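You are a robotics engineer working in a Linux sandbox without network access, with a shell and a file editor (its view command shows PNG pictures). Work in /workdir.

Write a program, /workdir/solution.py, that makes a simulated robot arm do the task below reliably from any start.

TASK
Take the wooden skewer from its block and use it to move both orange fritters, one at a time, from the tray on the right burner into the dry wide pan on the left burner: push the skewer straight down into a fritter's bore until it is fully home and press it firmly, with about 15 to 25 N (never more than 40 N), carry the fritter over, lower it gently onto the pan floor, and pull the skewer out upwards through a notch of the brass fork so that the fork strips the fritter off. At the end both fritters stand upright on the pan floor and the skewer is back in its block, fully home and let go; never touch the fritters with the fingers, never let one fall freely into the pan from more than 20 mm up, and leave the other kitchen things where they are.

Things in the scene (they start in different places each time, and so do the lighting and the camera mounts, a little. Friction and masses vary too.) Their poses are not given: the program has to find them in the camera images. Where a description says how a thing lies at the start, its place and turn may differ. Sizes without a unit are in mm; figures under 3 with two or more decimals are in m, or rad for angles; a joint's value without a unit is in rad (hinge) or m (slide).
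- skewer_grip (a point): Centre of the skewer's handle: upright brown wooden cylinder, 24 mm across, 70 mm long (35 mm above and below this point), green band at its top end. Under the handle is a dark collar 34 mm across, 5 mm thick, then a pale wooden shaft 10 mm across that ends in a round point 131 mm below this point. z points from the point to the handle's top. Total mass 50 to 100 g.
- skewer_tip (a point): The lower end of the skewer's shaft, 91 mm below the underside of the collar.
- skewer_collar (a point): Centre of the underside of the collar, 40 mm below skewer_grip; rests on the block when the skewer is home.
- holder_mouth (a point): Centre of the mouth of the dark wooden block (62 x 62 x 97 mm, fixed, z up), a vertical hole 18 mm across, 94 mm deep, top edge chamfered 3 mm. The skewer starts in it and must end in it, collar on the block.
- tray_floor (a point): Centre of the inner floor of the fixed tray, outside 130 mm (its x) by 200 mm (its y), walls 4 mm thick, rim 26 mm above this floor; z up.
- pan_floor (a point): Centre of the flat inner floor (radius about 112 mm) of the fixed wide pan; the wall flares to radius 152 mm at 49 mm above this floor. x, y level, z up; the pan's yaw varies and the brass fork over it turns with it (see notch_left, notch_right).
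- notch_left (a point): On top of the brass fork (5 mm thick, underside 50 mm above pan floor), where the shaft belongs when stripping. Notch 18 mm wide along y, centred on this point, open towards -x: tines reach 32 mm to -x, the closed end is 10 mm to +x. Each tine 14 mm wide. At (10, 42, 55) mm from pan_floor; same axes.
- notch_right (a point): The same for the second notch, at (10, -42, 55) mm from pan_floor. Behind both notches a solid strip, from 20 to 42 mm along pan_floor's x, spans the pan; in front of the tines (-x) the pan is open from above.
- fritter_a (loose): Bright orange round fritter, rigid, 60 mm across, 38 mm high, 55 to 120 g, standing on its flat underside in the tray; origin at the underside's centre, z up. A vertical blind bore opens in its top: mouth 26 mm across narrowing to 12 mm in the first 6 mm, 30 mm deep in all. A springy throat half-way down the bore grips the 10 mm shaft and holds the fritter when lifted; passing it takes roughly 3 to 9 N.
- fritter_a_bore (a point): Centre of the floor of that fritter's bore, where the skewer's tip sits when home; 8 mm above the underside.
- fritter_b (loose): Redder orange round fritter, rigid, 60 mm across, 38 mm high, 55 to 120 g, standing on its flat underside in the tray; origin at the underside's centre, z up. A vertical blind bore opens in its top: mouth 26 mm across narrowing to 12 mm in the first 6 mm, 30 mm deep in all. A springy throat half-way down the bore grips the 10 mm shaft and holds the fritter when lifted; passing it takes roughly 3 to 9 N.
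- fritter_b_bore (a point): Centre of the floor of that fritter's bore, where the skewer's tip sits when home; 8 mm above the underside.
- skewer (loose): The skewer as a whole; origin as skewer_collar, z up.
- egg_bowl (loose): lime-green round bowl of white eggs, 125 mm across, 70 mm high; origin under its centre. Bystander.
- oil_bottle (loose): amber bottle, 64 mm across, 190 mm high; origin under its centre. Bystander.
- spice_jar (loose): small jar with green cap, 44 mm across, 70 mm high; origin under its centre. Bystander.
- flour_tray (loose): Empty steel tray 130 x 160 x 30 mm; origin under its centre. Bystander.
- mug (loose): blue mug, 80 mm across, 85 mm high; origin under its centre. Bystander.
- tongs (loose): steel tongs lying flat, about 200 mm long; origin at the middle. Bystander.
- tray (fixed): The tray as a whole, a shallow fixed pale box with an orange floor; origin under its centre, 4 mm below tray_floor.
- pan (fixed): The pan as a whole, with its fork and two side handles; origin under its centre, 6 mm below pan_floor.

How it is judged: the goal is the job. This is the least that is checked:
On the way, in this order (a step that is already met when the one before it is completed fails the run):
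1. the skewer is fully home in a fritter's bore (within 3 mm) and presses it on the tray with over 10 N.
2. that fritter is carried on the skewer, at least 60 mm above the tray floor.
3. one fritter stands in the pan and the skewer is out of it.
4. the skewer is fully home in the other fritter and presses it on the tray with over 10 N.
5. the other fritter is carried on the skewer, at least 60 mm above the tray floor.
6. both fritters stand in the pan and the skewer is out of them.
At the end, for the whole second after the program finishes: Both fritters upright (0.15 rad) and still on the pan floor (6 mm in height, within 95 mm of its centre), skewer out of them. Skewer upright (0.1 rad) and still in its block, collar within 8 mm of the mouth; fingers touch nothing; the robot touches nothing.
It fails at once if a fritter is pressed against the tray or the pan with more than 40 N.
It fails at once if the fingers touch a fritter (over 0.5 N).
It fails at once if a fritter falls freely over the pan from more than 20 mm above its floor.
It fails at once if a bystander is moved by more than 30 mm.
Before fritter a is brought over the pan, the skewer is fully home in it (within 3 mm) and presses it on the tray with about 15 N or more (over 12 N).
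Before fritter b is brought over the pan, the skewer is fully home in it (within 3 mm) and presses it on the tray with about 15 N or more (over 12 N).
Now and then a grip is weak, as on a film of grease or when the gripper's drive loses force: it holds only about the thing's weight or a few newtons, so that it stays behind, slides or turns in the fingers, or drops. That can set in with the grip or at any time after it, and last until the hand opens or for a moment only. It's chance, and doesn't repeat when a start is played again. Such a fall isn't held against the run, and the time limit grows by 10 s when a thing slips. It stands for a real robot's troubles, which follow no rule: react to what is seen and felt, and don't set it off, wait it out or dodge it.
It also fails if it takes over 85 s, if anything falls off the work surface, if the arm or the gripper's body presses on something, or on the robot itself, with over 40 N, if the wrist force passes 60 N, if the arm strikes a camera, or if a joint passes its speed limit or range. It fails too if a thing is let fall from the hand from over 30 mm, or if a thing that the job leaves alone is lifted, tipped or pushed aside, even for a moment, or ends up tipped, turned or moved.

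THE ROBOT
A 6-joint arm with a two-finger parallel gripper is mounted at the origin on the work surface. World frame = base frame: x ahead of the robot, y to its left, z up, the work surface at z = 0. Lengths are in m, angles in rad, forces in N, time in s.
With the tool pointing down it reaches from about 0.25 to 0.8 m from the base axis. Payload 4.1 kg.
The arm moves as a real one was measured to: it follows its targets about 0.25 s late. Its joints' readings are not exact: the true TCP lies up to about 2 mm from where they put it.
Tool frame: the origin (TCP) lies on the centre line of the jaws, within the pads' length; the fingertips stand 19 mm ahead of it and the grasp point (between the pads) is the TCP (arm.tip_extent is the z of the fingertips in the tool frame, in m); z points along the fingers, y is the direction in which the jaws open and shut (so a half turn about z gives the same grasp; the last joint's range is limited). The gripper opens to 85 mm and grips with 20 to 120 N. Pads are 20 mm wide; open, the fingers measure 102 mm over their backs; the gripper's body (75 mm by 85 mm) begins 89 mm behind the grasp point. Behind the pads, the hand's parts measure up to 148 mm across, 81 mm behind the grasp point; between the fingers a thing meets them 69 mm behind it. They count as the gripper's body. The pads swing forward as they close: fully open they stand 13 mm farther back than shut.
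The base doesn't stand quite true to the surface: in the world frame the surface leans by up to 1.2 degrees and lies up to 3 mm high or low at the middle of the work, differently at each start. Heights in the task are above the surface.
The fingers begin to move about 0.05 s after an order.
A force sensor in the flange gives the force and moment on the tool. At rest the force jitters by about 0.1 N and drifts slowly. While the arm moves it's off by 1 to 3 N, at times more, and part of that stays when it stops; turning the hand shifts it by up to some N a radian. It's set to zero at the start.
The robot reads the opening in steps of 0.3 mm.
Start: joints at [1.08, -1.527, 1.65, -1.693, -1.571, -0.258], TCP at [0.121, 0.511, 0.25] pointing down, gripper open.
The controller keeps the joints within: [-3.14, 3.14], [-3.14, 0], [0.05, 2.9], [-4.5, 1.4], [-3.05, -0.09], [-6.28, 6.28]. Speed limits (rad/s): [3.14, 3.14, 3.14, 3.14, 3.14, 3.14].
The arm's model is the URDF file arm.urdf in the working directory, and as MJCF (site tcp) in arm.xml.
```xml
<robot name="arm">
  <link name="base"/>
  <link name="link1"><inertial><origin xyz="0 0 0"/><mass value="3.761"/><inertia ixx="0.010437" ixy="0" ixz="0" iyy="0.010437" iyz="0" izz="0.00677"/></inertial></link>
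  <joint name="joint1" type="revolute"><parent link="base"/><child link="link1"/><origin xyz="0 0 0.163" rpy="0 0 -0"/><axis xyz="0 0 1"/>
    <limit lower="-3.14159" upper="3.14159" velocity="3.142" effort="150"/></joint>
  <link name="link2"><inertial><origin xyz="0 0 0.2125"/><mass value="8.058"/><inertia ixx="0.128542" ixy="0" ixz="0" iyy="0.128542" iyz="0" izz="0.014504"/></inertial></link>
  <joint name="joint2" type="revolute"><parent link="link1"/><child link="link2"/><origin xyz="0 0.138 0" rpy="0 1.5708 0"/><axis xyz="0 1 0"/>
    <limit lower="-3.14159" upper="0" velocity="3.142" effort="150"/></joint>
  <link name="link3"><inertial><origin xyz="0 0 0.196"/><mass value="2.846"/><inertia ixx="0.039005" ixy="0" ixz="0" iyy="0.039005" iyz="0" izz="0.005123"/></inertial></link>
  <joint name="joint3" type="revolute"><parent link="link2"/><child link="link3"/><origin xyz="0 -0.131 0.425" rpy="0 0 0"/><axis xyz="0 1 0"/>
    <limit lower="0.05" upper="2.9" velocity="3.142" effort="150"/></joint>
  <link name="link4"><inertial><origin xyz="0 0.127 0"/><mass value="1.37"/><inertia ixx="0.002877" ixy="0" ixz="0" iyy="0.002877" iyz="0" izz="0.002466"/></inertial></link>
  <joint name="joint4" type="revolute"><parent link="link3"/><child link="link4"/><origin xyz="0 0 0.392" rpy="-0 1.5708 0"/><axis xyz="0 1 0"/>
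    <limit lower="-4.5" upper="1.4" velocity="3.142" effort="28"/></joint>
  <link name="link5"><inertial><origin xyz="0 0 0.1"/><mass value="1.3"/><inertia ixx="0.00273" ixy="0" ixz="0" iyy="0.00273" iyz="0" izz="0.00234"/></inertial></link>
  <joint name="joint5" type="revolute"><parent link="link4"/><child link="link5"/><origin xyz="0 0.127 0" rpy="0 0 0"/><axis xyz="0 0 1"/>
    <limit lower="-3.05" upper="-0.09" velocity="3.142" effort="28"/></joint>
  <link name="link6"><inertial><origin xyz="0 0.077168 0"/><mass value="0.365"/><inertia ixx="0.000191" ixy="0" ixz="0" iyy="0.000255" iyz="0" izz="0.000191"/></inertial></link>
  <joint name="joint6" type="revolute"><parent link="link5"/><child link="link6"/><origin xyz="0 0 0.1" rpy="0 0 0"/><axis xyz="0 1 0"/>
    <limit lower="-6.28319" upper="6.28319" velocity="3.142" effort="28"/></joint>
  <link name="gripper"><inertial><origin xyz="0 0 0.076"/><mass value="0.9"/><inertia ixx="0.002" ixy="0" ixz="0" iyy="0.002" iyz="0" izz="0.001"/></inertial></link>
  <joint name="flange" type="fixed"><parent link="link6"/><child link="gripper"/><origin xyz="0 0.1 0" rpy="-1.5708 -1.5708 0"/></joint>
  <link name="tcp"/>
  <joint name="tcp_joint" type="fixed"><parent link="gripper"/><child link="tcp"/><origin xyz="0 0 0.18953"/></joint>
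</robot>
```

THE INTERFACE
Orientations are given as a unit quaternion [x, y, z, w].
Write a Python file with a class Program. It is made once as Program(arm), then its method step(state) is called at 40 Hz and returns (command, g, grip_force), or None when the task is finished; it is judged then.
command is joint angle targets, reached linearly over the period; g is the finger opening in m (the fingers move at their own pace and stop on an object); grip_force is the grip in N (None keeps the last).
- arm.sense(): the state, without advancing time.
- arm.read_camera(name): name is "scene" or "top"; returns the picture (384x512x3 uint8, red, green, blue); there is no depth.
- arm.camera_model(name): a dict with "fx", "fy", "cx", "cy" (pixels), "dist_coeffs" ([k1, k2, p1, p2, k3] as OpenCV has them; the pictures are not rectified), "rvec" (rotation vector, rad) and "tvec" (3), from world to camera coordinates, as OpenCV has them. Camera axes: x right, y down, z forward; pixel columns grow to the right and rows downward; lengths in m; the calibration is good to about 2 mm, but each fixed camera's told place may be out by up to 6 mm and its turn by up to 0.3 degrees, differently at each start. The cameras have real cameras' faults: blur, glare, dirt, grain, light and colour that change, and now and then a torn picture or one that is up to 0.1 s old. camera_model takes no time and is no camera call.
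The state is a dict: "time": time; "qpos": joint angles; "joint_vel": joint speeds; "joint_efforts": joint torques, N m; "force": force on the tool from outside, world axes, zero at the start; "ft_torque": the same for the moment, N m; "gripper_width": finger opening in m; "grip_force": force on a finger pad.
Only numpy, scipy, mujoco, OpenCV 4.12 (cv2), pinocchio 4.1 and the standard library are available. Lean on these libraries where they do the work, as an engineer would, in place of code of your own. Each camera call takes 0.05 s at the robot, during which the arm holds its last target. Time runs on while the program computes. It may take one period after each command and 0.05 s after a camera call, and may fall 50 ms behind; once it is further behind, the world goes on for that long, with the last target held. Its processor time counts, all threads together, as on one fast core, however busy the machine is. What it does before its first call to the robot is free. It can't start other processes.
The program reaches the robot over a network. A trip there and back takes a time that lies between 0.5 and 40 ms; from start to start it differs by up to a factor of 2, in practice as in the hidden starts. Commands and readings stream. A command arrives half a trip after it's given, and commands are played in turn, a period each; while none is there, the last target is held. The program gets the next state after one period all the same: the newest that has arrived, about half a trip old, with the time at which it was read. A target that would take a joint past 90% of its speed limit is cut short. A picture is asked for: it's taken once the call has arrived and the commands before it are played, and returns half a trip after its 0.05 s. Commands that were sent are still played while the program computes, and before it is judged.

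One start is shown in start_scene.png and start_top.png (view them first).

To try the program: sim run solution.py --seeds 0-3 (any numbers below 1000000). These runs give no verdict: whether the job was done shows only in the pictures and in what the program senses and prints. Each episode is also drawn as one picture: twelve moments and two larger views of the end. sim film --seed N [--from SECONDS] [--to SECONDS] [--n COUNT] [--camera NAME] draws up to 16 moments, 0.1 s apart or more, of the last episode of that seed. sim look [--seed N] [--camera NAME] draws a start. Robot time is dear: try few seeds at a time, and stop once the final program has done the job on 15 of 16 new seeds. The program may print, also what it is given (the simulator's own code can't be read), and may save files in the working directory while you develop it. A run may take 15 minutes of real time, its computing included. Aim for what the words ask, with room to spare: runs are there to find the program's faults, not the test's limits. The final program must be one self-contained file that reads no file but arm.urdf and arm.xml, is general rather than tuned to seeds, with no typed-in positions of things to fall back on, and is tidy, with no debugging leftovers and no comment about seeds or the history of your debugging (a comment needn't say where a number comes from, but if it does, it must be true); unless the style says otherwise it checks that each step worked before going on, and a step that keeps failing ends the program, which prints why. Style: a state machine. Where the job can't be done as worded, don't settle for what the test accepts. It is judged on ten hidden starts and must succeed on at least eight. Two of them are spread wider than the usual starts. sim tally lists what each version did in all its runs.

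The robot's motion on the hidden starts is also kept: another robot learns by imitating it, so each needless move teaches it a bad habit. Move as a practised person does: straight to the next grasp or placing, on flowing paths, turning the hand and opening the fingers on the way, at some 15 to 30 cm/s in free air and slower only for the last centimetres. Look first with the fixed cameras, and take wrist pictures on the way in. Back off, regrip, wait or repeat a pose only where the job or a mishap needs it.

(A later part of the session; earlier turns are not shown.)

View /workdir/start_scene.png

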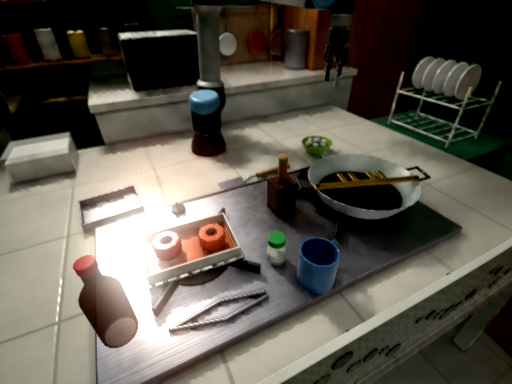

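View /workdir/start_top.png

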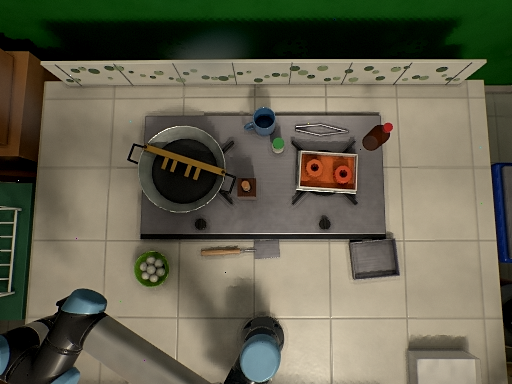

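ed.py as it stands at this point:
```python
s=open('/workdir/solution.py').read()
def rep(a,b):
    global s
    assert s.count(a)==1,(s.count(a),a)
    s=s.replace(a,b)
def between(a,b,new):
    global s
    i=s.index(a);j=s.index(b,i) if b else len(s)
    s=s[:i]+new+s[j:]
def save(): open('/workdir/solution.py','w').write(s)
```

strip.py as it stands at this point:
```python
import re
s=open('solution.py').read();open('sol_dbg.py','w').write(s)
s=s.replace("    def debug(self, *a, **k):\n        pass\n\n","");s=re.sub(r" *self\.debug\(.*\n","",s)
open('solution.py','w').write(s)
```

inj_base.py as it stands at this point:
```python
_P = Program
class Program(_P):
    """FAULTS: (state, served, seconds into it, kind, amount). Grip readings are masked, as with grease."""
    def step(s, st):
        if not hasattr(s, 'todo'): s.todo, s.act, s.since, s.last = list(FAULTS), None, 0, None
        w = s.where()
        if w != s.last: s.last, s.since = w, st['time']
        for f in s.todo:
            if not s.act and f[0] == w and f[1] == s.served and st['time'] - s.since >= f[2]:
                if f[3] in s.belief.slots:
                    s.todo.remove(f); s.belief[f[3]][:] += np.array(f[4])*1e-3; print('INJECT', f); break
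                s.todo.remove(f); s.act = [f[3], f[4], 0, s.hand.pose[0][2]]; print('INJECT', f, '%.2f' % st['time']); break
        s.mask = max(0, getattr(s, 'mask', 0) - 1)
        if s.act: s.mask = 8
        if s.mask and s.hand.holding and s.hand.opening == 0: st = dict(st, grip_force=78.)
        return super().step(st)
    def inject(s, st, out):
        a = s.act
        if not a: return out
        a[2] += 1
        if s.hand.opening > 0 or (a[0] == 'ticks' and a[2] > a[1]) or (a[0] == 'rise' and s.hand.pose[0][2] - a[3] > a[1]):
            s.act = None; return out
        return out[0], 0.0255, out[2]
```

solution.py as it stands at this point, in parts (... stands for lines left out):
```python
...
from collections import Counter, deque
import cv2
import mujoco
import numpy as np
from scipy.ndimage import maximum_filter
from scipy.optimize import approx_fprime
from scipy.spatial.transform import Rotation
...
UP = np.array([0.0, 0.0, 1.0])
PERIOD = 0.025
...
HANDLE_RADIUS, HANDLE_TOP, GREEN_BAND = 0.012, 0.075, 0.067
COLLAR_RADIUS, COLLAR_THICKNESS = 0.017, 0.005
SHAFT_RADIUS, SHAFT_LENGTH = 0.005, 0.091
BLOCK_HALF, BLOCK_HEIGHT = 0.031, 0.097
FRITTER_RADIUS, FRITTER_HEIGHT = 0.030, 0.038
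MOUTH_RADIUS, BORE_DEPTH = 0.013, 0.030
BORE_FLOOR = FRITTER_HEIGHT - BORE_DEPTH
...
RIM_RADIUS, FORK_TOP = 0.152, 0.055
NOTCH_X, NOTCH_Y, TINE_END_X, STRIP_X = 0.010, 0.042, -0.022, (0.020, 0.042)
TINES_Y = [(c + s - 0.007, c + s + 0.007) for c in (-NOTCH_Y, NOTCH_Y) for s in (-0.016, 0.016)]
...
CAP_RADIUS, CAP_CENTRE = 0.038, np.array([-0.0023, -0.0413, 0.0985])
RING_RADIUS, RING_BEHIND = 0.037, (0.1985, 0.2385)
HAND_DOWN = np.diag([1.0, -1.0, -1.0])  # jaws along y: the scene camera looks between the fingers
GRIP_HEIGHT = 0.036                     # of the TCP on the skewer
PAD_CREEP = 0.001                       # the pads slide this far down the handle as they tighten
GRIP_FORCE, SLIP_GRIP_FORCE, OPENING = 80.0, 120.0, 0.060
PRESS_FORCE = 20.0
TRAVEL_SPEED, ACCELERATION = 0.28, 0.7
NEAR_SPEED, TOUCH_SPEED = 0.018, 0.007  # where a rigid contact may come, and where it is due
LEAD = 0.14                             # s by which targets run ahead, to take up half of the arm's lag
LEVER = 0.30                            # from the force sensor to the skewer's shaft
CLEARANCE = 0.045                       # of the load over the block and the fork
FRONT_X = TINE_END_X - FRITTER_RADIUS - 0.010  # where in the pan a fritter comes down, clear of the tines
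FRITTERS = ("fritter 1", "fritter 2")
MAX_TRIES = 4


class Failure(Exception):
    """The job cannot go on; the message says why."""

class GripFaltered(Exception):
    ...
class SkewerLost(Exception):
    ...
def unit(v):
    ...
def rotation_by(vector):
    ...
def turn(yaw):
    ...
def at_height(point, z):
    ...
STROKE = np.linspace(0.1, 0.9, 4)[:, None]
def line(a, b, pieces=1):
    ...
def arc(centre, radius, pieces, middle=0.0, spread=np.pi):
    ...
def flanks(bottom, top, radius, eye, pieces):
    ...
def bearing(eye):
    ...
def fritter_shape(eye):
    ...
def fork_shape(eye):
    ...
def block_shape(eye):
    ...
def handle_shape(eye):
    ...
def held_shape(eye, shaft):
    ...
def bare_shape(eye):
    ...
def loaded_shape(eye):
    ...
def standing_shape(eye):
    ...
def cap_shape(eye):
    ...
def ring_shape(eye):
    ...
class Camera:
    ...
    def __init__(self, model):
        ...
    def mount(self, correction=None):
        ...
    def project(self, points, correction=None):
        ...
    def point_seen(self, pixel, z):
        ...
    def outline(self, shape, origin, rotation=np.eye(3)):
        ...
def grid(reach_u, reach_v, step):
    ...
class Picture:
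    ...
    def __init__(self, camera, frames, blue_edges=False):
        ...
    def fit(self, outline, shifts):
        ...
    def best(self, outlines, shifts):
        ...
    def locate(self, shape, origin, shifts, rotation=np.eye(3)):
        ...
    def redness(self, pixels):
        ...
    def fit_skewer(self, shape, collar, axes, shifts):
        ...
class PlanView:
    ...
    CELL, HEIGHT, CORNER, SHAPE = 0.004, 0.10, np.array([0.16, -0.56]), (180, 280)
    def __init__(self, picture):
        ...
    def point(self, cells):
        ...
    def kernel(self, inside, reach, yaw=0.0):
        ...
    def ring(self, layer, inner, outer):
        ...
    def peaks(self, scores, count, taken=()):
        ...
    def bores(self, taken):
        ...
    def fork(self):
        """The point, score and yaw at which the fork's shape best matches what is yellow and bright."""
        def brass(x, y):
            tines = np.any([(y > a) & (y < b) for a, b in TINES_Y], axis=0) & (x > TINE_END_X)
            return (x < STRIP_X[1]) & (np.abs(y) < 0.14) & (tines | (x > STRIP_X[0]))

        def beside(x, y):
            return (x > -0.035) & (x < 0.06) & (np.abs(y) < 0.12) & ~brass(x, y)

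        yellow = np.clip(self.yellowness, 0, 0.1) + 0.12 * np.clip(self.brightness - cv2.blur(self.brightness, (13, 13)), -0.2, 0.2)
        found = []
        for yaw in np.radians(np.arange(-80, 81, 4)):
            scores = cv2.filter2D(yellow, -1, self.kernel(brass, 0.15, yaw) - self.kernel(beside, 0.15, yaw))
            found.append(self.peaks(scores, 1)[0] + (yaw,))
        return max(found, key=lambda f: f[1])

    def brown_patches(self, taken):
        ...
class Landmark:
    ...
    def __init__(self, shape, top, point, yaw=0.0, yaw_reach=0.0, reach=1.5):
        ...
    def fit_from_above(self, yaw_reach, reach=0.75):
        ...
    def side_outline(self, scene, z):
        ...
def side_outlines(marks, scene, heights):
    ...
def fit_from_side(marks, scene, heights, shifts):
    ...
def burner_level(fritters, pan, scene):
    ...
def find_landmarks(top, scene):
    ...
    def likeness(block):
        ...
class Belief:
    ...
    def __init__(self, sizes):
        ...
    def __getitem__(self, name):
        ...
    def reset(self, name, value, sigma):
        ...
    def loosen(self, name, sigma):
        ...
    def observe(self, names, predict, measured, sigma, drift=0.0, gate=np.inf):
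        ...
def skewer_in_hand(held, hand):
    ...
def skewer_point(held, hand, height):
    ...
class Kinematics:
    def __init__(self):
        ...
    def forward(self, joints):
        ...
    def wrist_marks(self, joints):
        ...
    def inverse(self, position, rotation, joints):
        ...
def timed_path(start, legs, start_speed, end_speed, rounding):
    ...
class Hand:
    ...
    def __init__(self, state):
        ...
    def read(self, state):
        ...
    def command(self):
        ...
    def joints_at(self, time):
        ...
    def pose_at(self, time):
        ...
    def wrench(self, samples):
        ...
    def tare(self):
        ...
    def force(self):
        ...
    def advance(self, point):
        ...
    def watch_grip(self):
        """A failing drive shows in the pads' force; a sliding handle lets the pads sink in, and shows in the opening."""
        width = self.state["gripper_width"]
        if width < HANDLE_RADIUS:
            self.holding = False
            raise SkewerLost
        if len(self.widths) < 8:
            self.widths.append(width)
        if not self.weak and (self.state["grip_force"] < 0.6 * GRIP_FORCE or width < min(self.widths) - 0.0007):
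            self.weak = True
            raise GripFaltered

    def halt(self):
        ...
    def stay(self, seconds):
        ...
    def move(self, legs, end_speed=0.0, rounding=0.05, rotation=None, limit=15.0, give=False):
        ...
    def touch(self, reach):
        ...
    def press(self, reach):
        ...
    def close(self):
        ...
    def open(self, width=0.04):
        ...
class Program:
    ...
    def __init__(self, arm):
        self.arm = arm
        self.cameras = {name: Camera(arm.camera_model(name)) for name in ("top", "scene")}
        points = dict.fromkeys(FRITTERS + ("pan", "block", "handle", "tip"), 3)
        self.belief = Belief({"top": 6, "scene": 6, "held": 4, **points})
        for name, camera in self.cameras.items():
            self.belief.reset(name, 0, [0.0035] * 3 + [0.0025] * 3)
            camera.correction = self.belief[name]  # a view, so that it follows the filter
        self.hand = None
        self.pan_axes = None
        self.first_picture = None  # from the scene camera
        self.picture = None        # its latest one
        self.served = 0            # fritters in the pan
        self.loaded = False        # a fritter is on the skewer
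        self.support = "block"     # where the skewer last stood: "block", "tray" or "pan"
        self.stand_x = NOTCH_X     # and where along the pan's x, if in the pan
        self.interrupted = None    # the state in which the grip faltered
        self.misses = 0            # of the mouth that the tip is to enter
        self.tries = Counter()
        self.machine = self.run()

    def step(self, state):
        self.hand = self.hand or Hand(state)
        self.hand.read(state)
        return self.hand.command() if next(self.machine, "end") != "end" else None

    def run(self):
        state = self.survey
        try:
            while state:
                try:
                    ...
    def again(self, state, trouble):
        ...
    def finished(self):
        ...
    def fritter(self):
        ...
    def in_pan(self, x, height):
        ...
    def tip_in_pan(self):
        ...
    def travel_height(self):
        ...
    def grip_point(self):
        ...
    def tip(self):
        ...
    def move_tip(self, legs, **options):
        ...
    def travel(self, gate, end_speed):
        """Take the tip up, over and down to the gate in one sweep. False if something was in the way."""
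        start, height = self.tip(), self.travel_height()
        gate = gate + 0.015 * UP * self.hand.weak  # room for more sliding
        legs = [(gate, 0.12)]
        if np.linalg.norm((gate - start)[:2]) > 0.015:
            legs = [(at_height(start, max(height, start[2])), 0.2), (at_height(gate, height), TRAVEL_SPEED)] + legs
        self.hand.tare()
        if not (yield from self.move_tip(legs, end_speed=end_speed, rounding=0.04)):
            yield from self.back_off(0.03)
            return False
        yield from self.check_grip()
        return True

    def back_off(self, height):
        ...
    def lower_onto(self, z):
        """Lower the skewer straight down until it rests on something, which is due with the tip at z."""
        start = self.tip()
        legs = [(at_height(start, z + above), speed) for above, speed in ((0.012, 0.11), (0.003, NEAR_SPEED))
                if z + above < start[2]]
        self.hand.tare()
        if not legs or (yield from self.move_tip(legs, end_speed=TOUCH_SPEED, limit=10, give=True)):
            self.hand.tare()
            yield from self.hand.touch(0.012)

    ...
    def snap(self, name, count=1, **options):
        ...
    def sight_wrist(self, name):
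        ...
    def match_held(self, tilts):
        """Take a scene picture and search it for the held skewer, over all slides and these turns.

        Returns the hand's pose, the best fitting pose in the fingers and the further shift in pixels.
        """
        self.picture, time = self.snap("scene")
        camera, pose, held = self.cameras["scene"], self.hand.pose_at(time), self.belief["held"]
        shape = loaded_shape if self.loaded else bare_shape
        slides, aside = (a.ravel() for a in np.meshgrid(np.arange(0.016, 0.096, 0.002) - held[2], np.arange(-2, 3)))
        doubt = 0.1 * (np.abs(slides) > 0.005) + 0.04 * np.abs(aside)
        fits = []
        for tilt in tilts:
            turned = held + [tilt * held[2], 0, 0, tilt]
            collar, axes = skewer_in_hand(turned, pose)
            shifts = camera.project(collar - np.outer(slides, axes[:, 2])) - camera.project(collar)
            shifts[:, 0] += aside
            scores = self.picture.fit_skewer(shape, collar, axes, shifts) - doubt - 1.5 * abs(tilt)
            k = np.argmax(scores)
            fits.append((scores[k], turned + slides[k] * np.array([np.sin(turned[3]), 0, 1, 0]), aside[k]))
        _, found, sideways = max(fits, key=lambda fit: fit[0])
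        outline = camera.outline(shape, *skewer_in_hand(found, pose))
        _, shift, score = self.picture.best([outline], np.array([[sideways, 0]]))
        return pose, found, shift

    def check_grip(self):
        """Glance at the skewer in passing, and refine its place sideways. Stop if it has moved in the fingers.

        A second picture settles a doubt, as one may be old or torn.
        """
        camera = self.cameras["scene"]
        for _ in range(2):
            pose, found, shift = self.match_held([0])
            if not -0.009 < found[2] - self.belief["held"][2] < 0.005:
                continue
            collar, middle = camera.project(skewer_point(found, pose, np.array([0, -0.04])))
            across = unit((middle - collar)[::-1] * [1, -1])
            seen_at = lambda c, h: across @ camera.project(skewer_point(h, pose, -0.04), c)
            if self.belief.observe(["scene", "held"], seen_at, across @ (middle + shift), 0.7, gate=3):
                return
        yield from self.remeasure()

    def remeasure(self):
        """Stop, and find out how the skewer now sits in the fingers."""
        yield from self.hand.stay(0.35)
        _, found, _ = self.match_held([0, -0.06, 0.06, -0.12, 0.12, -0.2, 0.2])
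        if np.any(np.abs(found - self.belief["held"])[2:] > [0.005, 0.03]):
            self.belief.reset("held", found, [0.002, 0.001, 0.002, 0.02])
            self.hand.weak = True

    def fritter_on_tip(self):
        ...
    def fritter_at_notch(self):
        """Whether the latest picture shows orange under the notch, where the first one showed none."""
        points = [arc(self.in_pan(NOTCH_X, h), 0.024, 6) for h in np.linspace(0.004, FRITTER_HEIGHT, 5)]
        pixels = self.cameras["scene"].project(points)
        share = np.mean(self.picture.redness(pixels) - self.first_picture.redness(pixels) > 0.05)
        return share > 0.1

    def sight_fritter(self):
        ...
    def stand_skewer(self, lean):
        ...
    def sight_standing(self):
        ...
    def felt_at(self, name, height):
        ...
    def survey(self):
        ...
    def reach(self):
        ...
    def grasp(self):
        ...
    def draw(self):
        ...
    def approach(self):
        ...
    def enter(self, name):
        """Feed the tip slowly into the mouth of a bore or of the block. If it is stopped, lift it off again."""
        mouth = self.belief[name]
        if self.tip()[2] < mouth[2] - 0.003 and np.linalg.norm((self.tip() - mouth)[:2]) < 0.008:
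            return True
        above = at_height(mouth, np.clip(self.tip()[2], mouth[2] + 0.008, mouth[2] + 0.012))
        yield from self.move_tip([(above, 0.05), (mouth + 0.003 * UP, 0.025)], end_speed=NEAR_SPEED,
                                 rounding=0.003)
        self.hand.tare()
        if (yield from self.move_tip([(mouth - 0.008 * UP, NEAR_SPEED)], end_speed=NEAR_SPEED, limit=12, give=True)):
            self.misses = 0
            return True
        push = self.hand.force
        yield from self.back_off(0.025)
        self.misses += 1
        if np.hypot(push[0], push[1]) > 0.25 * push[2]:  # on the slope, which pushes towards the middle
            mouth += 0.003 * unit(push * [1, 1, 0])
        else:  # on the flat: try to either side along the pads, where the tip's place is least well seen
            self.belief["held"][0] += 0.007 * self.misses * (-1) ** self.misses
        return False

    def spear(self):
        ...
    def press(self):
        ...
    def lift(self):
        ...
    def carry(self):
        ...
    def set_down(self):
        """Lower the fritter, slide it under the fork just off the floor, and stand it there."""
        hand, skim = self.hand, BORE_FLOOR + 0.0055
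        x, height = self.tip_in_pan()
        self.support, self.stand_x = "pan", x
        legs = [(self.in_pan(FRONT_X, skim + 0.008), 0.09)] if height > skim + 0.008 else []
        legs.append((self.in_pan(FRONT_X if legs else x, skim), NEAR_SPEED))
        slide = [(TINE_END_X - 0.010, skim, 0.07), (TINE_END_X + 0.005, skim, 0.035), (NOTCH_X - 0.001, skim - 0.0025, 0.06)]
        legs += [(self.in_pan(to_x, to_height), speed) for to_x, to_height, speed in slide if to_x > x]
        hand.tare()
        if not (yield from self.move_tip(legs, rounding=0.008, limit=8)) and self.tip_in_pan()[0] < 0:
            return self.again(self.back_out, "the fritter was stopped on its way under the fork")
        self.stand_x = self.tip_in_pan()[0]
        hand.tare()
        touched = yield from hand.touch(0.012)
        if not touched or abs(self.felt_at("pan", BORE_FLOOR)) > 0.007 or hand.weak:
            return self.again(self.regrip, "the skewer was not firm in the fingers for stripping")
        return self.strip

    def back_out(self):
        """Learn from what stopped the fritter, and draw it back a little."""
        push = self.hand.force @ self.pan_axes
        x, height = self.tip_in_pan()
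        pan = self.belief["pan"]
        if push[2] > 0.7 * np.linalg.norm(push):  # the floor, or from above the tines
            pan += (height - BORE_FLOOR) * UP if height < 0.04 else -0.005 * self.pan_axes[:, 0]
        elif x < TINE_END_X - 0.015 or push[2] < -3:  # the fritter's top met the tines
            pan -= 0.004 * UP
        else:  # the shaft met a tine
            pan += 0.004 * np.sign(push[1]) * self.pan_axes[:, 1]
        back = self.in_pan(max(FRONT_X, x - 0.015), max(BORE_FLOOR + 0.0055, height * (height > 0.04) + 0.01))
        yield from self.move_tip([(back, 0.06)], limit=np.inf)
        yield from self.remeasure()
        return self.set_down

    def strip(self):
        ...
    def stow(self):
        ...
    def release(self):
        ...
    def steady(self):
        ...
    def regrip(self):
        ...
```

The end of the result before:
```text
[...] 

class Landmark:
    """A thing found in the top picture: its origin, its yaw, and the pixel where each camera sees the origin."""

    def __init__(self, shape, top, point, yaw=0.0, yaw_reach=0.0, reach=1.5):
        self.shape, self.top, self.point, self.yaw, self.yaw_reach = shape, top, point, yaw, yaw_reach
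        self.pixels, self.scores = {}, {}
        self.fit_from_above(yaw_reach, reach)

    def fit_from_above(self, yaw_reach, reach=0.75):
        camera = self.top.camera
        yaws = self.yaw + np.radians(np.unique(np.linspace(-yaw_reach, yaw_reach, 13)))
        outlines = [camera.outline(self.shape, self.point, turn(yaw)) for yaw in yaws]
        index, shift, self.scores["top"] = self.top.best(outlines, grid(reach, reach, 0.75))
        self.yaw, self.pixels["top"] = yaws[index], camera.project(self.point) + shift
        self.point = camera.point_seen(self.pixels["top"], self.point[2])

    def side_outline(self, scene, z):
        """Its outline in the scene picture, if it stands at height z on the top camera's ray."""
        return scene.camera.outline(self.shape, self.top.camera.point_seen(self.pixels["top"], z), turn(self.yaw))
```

```bash
cd /workdir; cp sol_dbg.py solution.py; python - <<'E'
from ed import *
rep('''        yellow = np.clip(self.yellowness, 0, 0.1) + 0.12 * np.clip(self.brightness - cv2.blur(self.brightness, (13, 13)), -0.2, 0.2)
''','''        shine = self.brightness - cv2.blur(self.brightness, (13, 13))
        brassy = np.clip(self.yellowness, 0, 0.1) + 0.12 * np.clip(shine, -0.2, 0.2)
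''')
rep("cv2.filter2D(yellow,","cv2.filter2D(brassy,")
rep('''"""A failing drive shows in the pads' force; a sliding handle lets the pads sink in, and shows in the opening."""''','''"""A failing drive shows in the pads' force. A handle that slides out lets the pads sink further in."""''')
rep("_, shift, score = self.picture.best","_, shift, _ = self.picture.best")
rep("score=score, shift=shift","score=0, shift=shift")
rep('''        if np.any(np.abs(found - self.belief["held"])[2:] > [0.005, 0.03]):
''','''        _, _, slide, tilt = found - self.belief["held"]
        if not UNSEEN_SLIDE[0] < slide < UNSEEN_SLIDE[1] or abs(tilt) > 0.03:
''')
rep('''if not -0.009 < found[2] - self.belief["held"][2] < 0.005:''','''if not UNSEEN_SLIDE[0] < found[2] - self.belief["held"][2] < UNSEEN_SLIDE[1]:''')
rep("FRITTERS = (",'''SKIM = BORE_FLOOR + 0.0055              # the tip's height over the pan floor as a fritter goes under the fork
UNSEEN_SLIDE = (-0.009, 0.005)          # a seeming slide of the skewer (up, down) that a glance may be off by
FRITTERS = (''')
between("        hand, skim = self.hand","        hand.tare()\n        if not (yield from self.move_tip(legs, rounding=0.008",'''        hand = self.hand
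        x, height = self.tip_in_pan()
        self.support, self.stand_x = "pan", x
        legs = [(self.in_pan(FRONT_X, SKIM + 0.008), 0.09)] if height > SKIM + 0.008 else []
        legs.append((self.in_pan(FRONT_X if legs else x, SKIM), NEAR_SPEED))
        slide = [(TINE_END_X - 0.010, SKIM, 0.07), (TINE_END_X + 0.005, SKIM, 0.035),
                 (NOTCH_X - 0.001, SKIM - 0.0025, 0.06)]
        legs += [(self.in_pan(to_x, to_height), speed) for to_x, to_height, speed in slide if to_x > x]
''')
between('''        pan = self.belief["pan"]
        if push[2]''',"        elif x < TINE_END_X",'''        pan, over_fork = self.belief["pan"], height > FRITTER_HEIGHT
        if over_fork:  # the fritter came down on the tines
            pan -= 0.005 * self.pan_axes[:, 0]
        elif push[2] > 0.7 * np.linalg.norm(push):  # it met the floor
            pan += (height - BORE_FLOOR) * UP
''')
rep("# the fritter's top met the tines","# its top met the tines")
rep("max(BORE_FLOOR + 0.0055, height * (height > 0.04) + 0.01))","height + 0.01 if over_fork else SKIM)")
rep('''0.025)], end_speed=NEAR_SPEED,
                                 rounding=0.003)''','''0.025)], end_speed=NEAR_SPEED, rounding=0.003)''')
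rep("""        share = np.mean(self.picture.redness(pixels) - self.first_picture.redness(pixels) > 0.05)
        self.debug("note", text=f"at notch {share:.2f}")
        return share > 0.1""","""        return np.mean(self.picture.redness(pixels) - self.first_picture.redness(pixels) > 0.05) > 0.1""")
rep('''        self.support = "block"     # where the skewer last stood: "block", "tray" or "pan"''','''        self.support = "block"     # where the skewer stands or last stood: "block", "tray" or "pan"''')
save()
s=open('inj_base.py').read()
s=s.replace("        return super().step(st)","        if s.act and s.act[0] == 'drive': st = dict(st, grip_force=20.)\n        return super().step(st)").replace("        return out[0], 0.0255","        if a[0] == 'drive': return out[0], out[1], 20.\n        return out[0], 0.0255")
open('inj_base.py','w').write(s)
E
. ./inj.sh; inj 23 "[('draw',0,0.2,'drive',0),('lift',0,0.3,'drive',0),('carry',0,0.1,'pan',[0,0,9]),('spear',1,0.5,'drive',0),('stow',2,0.0,'held',[14,0,0,0])]"
python strip.py; awk 'length>120{print FILENAME":"NR": "length}' solution.py; grep -n -i -e debug -e seed solution.py; python -m pyflakes solution.py 2>&1 | head
```

```text
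seed 23: ran (52.7 s, 0.46 s of it while the program computed)
  peaks (forces smoothed over 0.04 s; joint_speed as a share of its limit): {'wrist_N': 34.31, 'joint_speed': 0.26}
    INJECT ('draw', 0, 0.2, 'drive', 0) 4.88
    At 4.9 s the grip faltered.
    At 5.3 s the grip is too weak to take the skewer.
    INJECT ('lift', 0, 0.3, 'drive', 0) 13.19
    At 13.2 s the grip faltered.
    At 14.8 s the grip is too weak to lift the fritter.
    INJECT ('carry', 0, 0.1, 'pan', [0, 0, 9])
    At 20.9 s the fritter was stopped on its way under the fork.
    At 23.8 s the skewer was not firm in the fingers for stripping.
    INJECT ('spear', 1, 0.5, 'drive', 0) 29.12
    At 29.1 s the grip faltered.
    At 31.2 s the tip missed the bore.
    At 34.3 s the skewer was not firm in the fingers for pressing.
    INJECT ('stow', 2, 0.0, 'held', [14, 0, 0, 0])
    At 48.1 s the skewer did not go home in the block.
    At 49.1 s the skewer did not go home in the block.
    At 50.0 s the skewer did not go home in the block.
    Done: both fritters are in the pan and the skewer is in its block.
23 side spear 7.2 set 8.1 stow 21.8 | Fz spear 23.0 strip 6.6 stow 25.0 | felt 11.6 -2.2 1.7 -0.4 3.1 2.4 -3.9 19.5 18.3 15.5 12.7
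   slide -3 -5 -3 -4 -3 0 -4 -1 1 1 0 -3 1 -2 0 -8 -8 -8 | u 0.0 -1.0 -0.6 -0.4 -0.6 0.4 -0.4 -0.6 0.0 0.0 0.2 0.0 0.2 -0.2 -0.4 -1.2 -1.2 -1.4 | wrist 1.3 2.5
    standing 2.12 [-0.5 -0.5]; standing 2.24 [ 0. -1.]; in tray 1.40 on skewer 1.94; standing 2.63 [-1.   1.5]; standing 2.36 [ 0.  -1.5]; in tray 1.19 on skewer 2.01; standing 1.97 [ 0.  -0.5];
```

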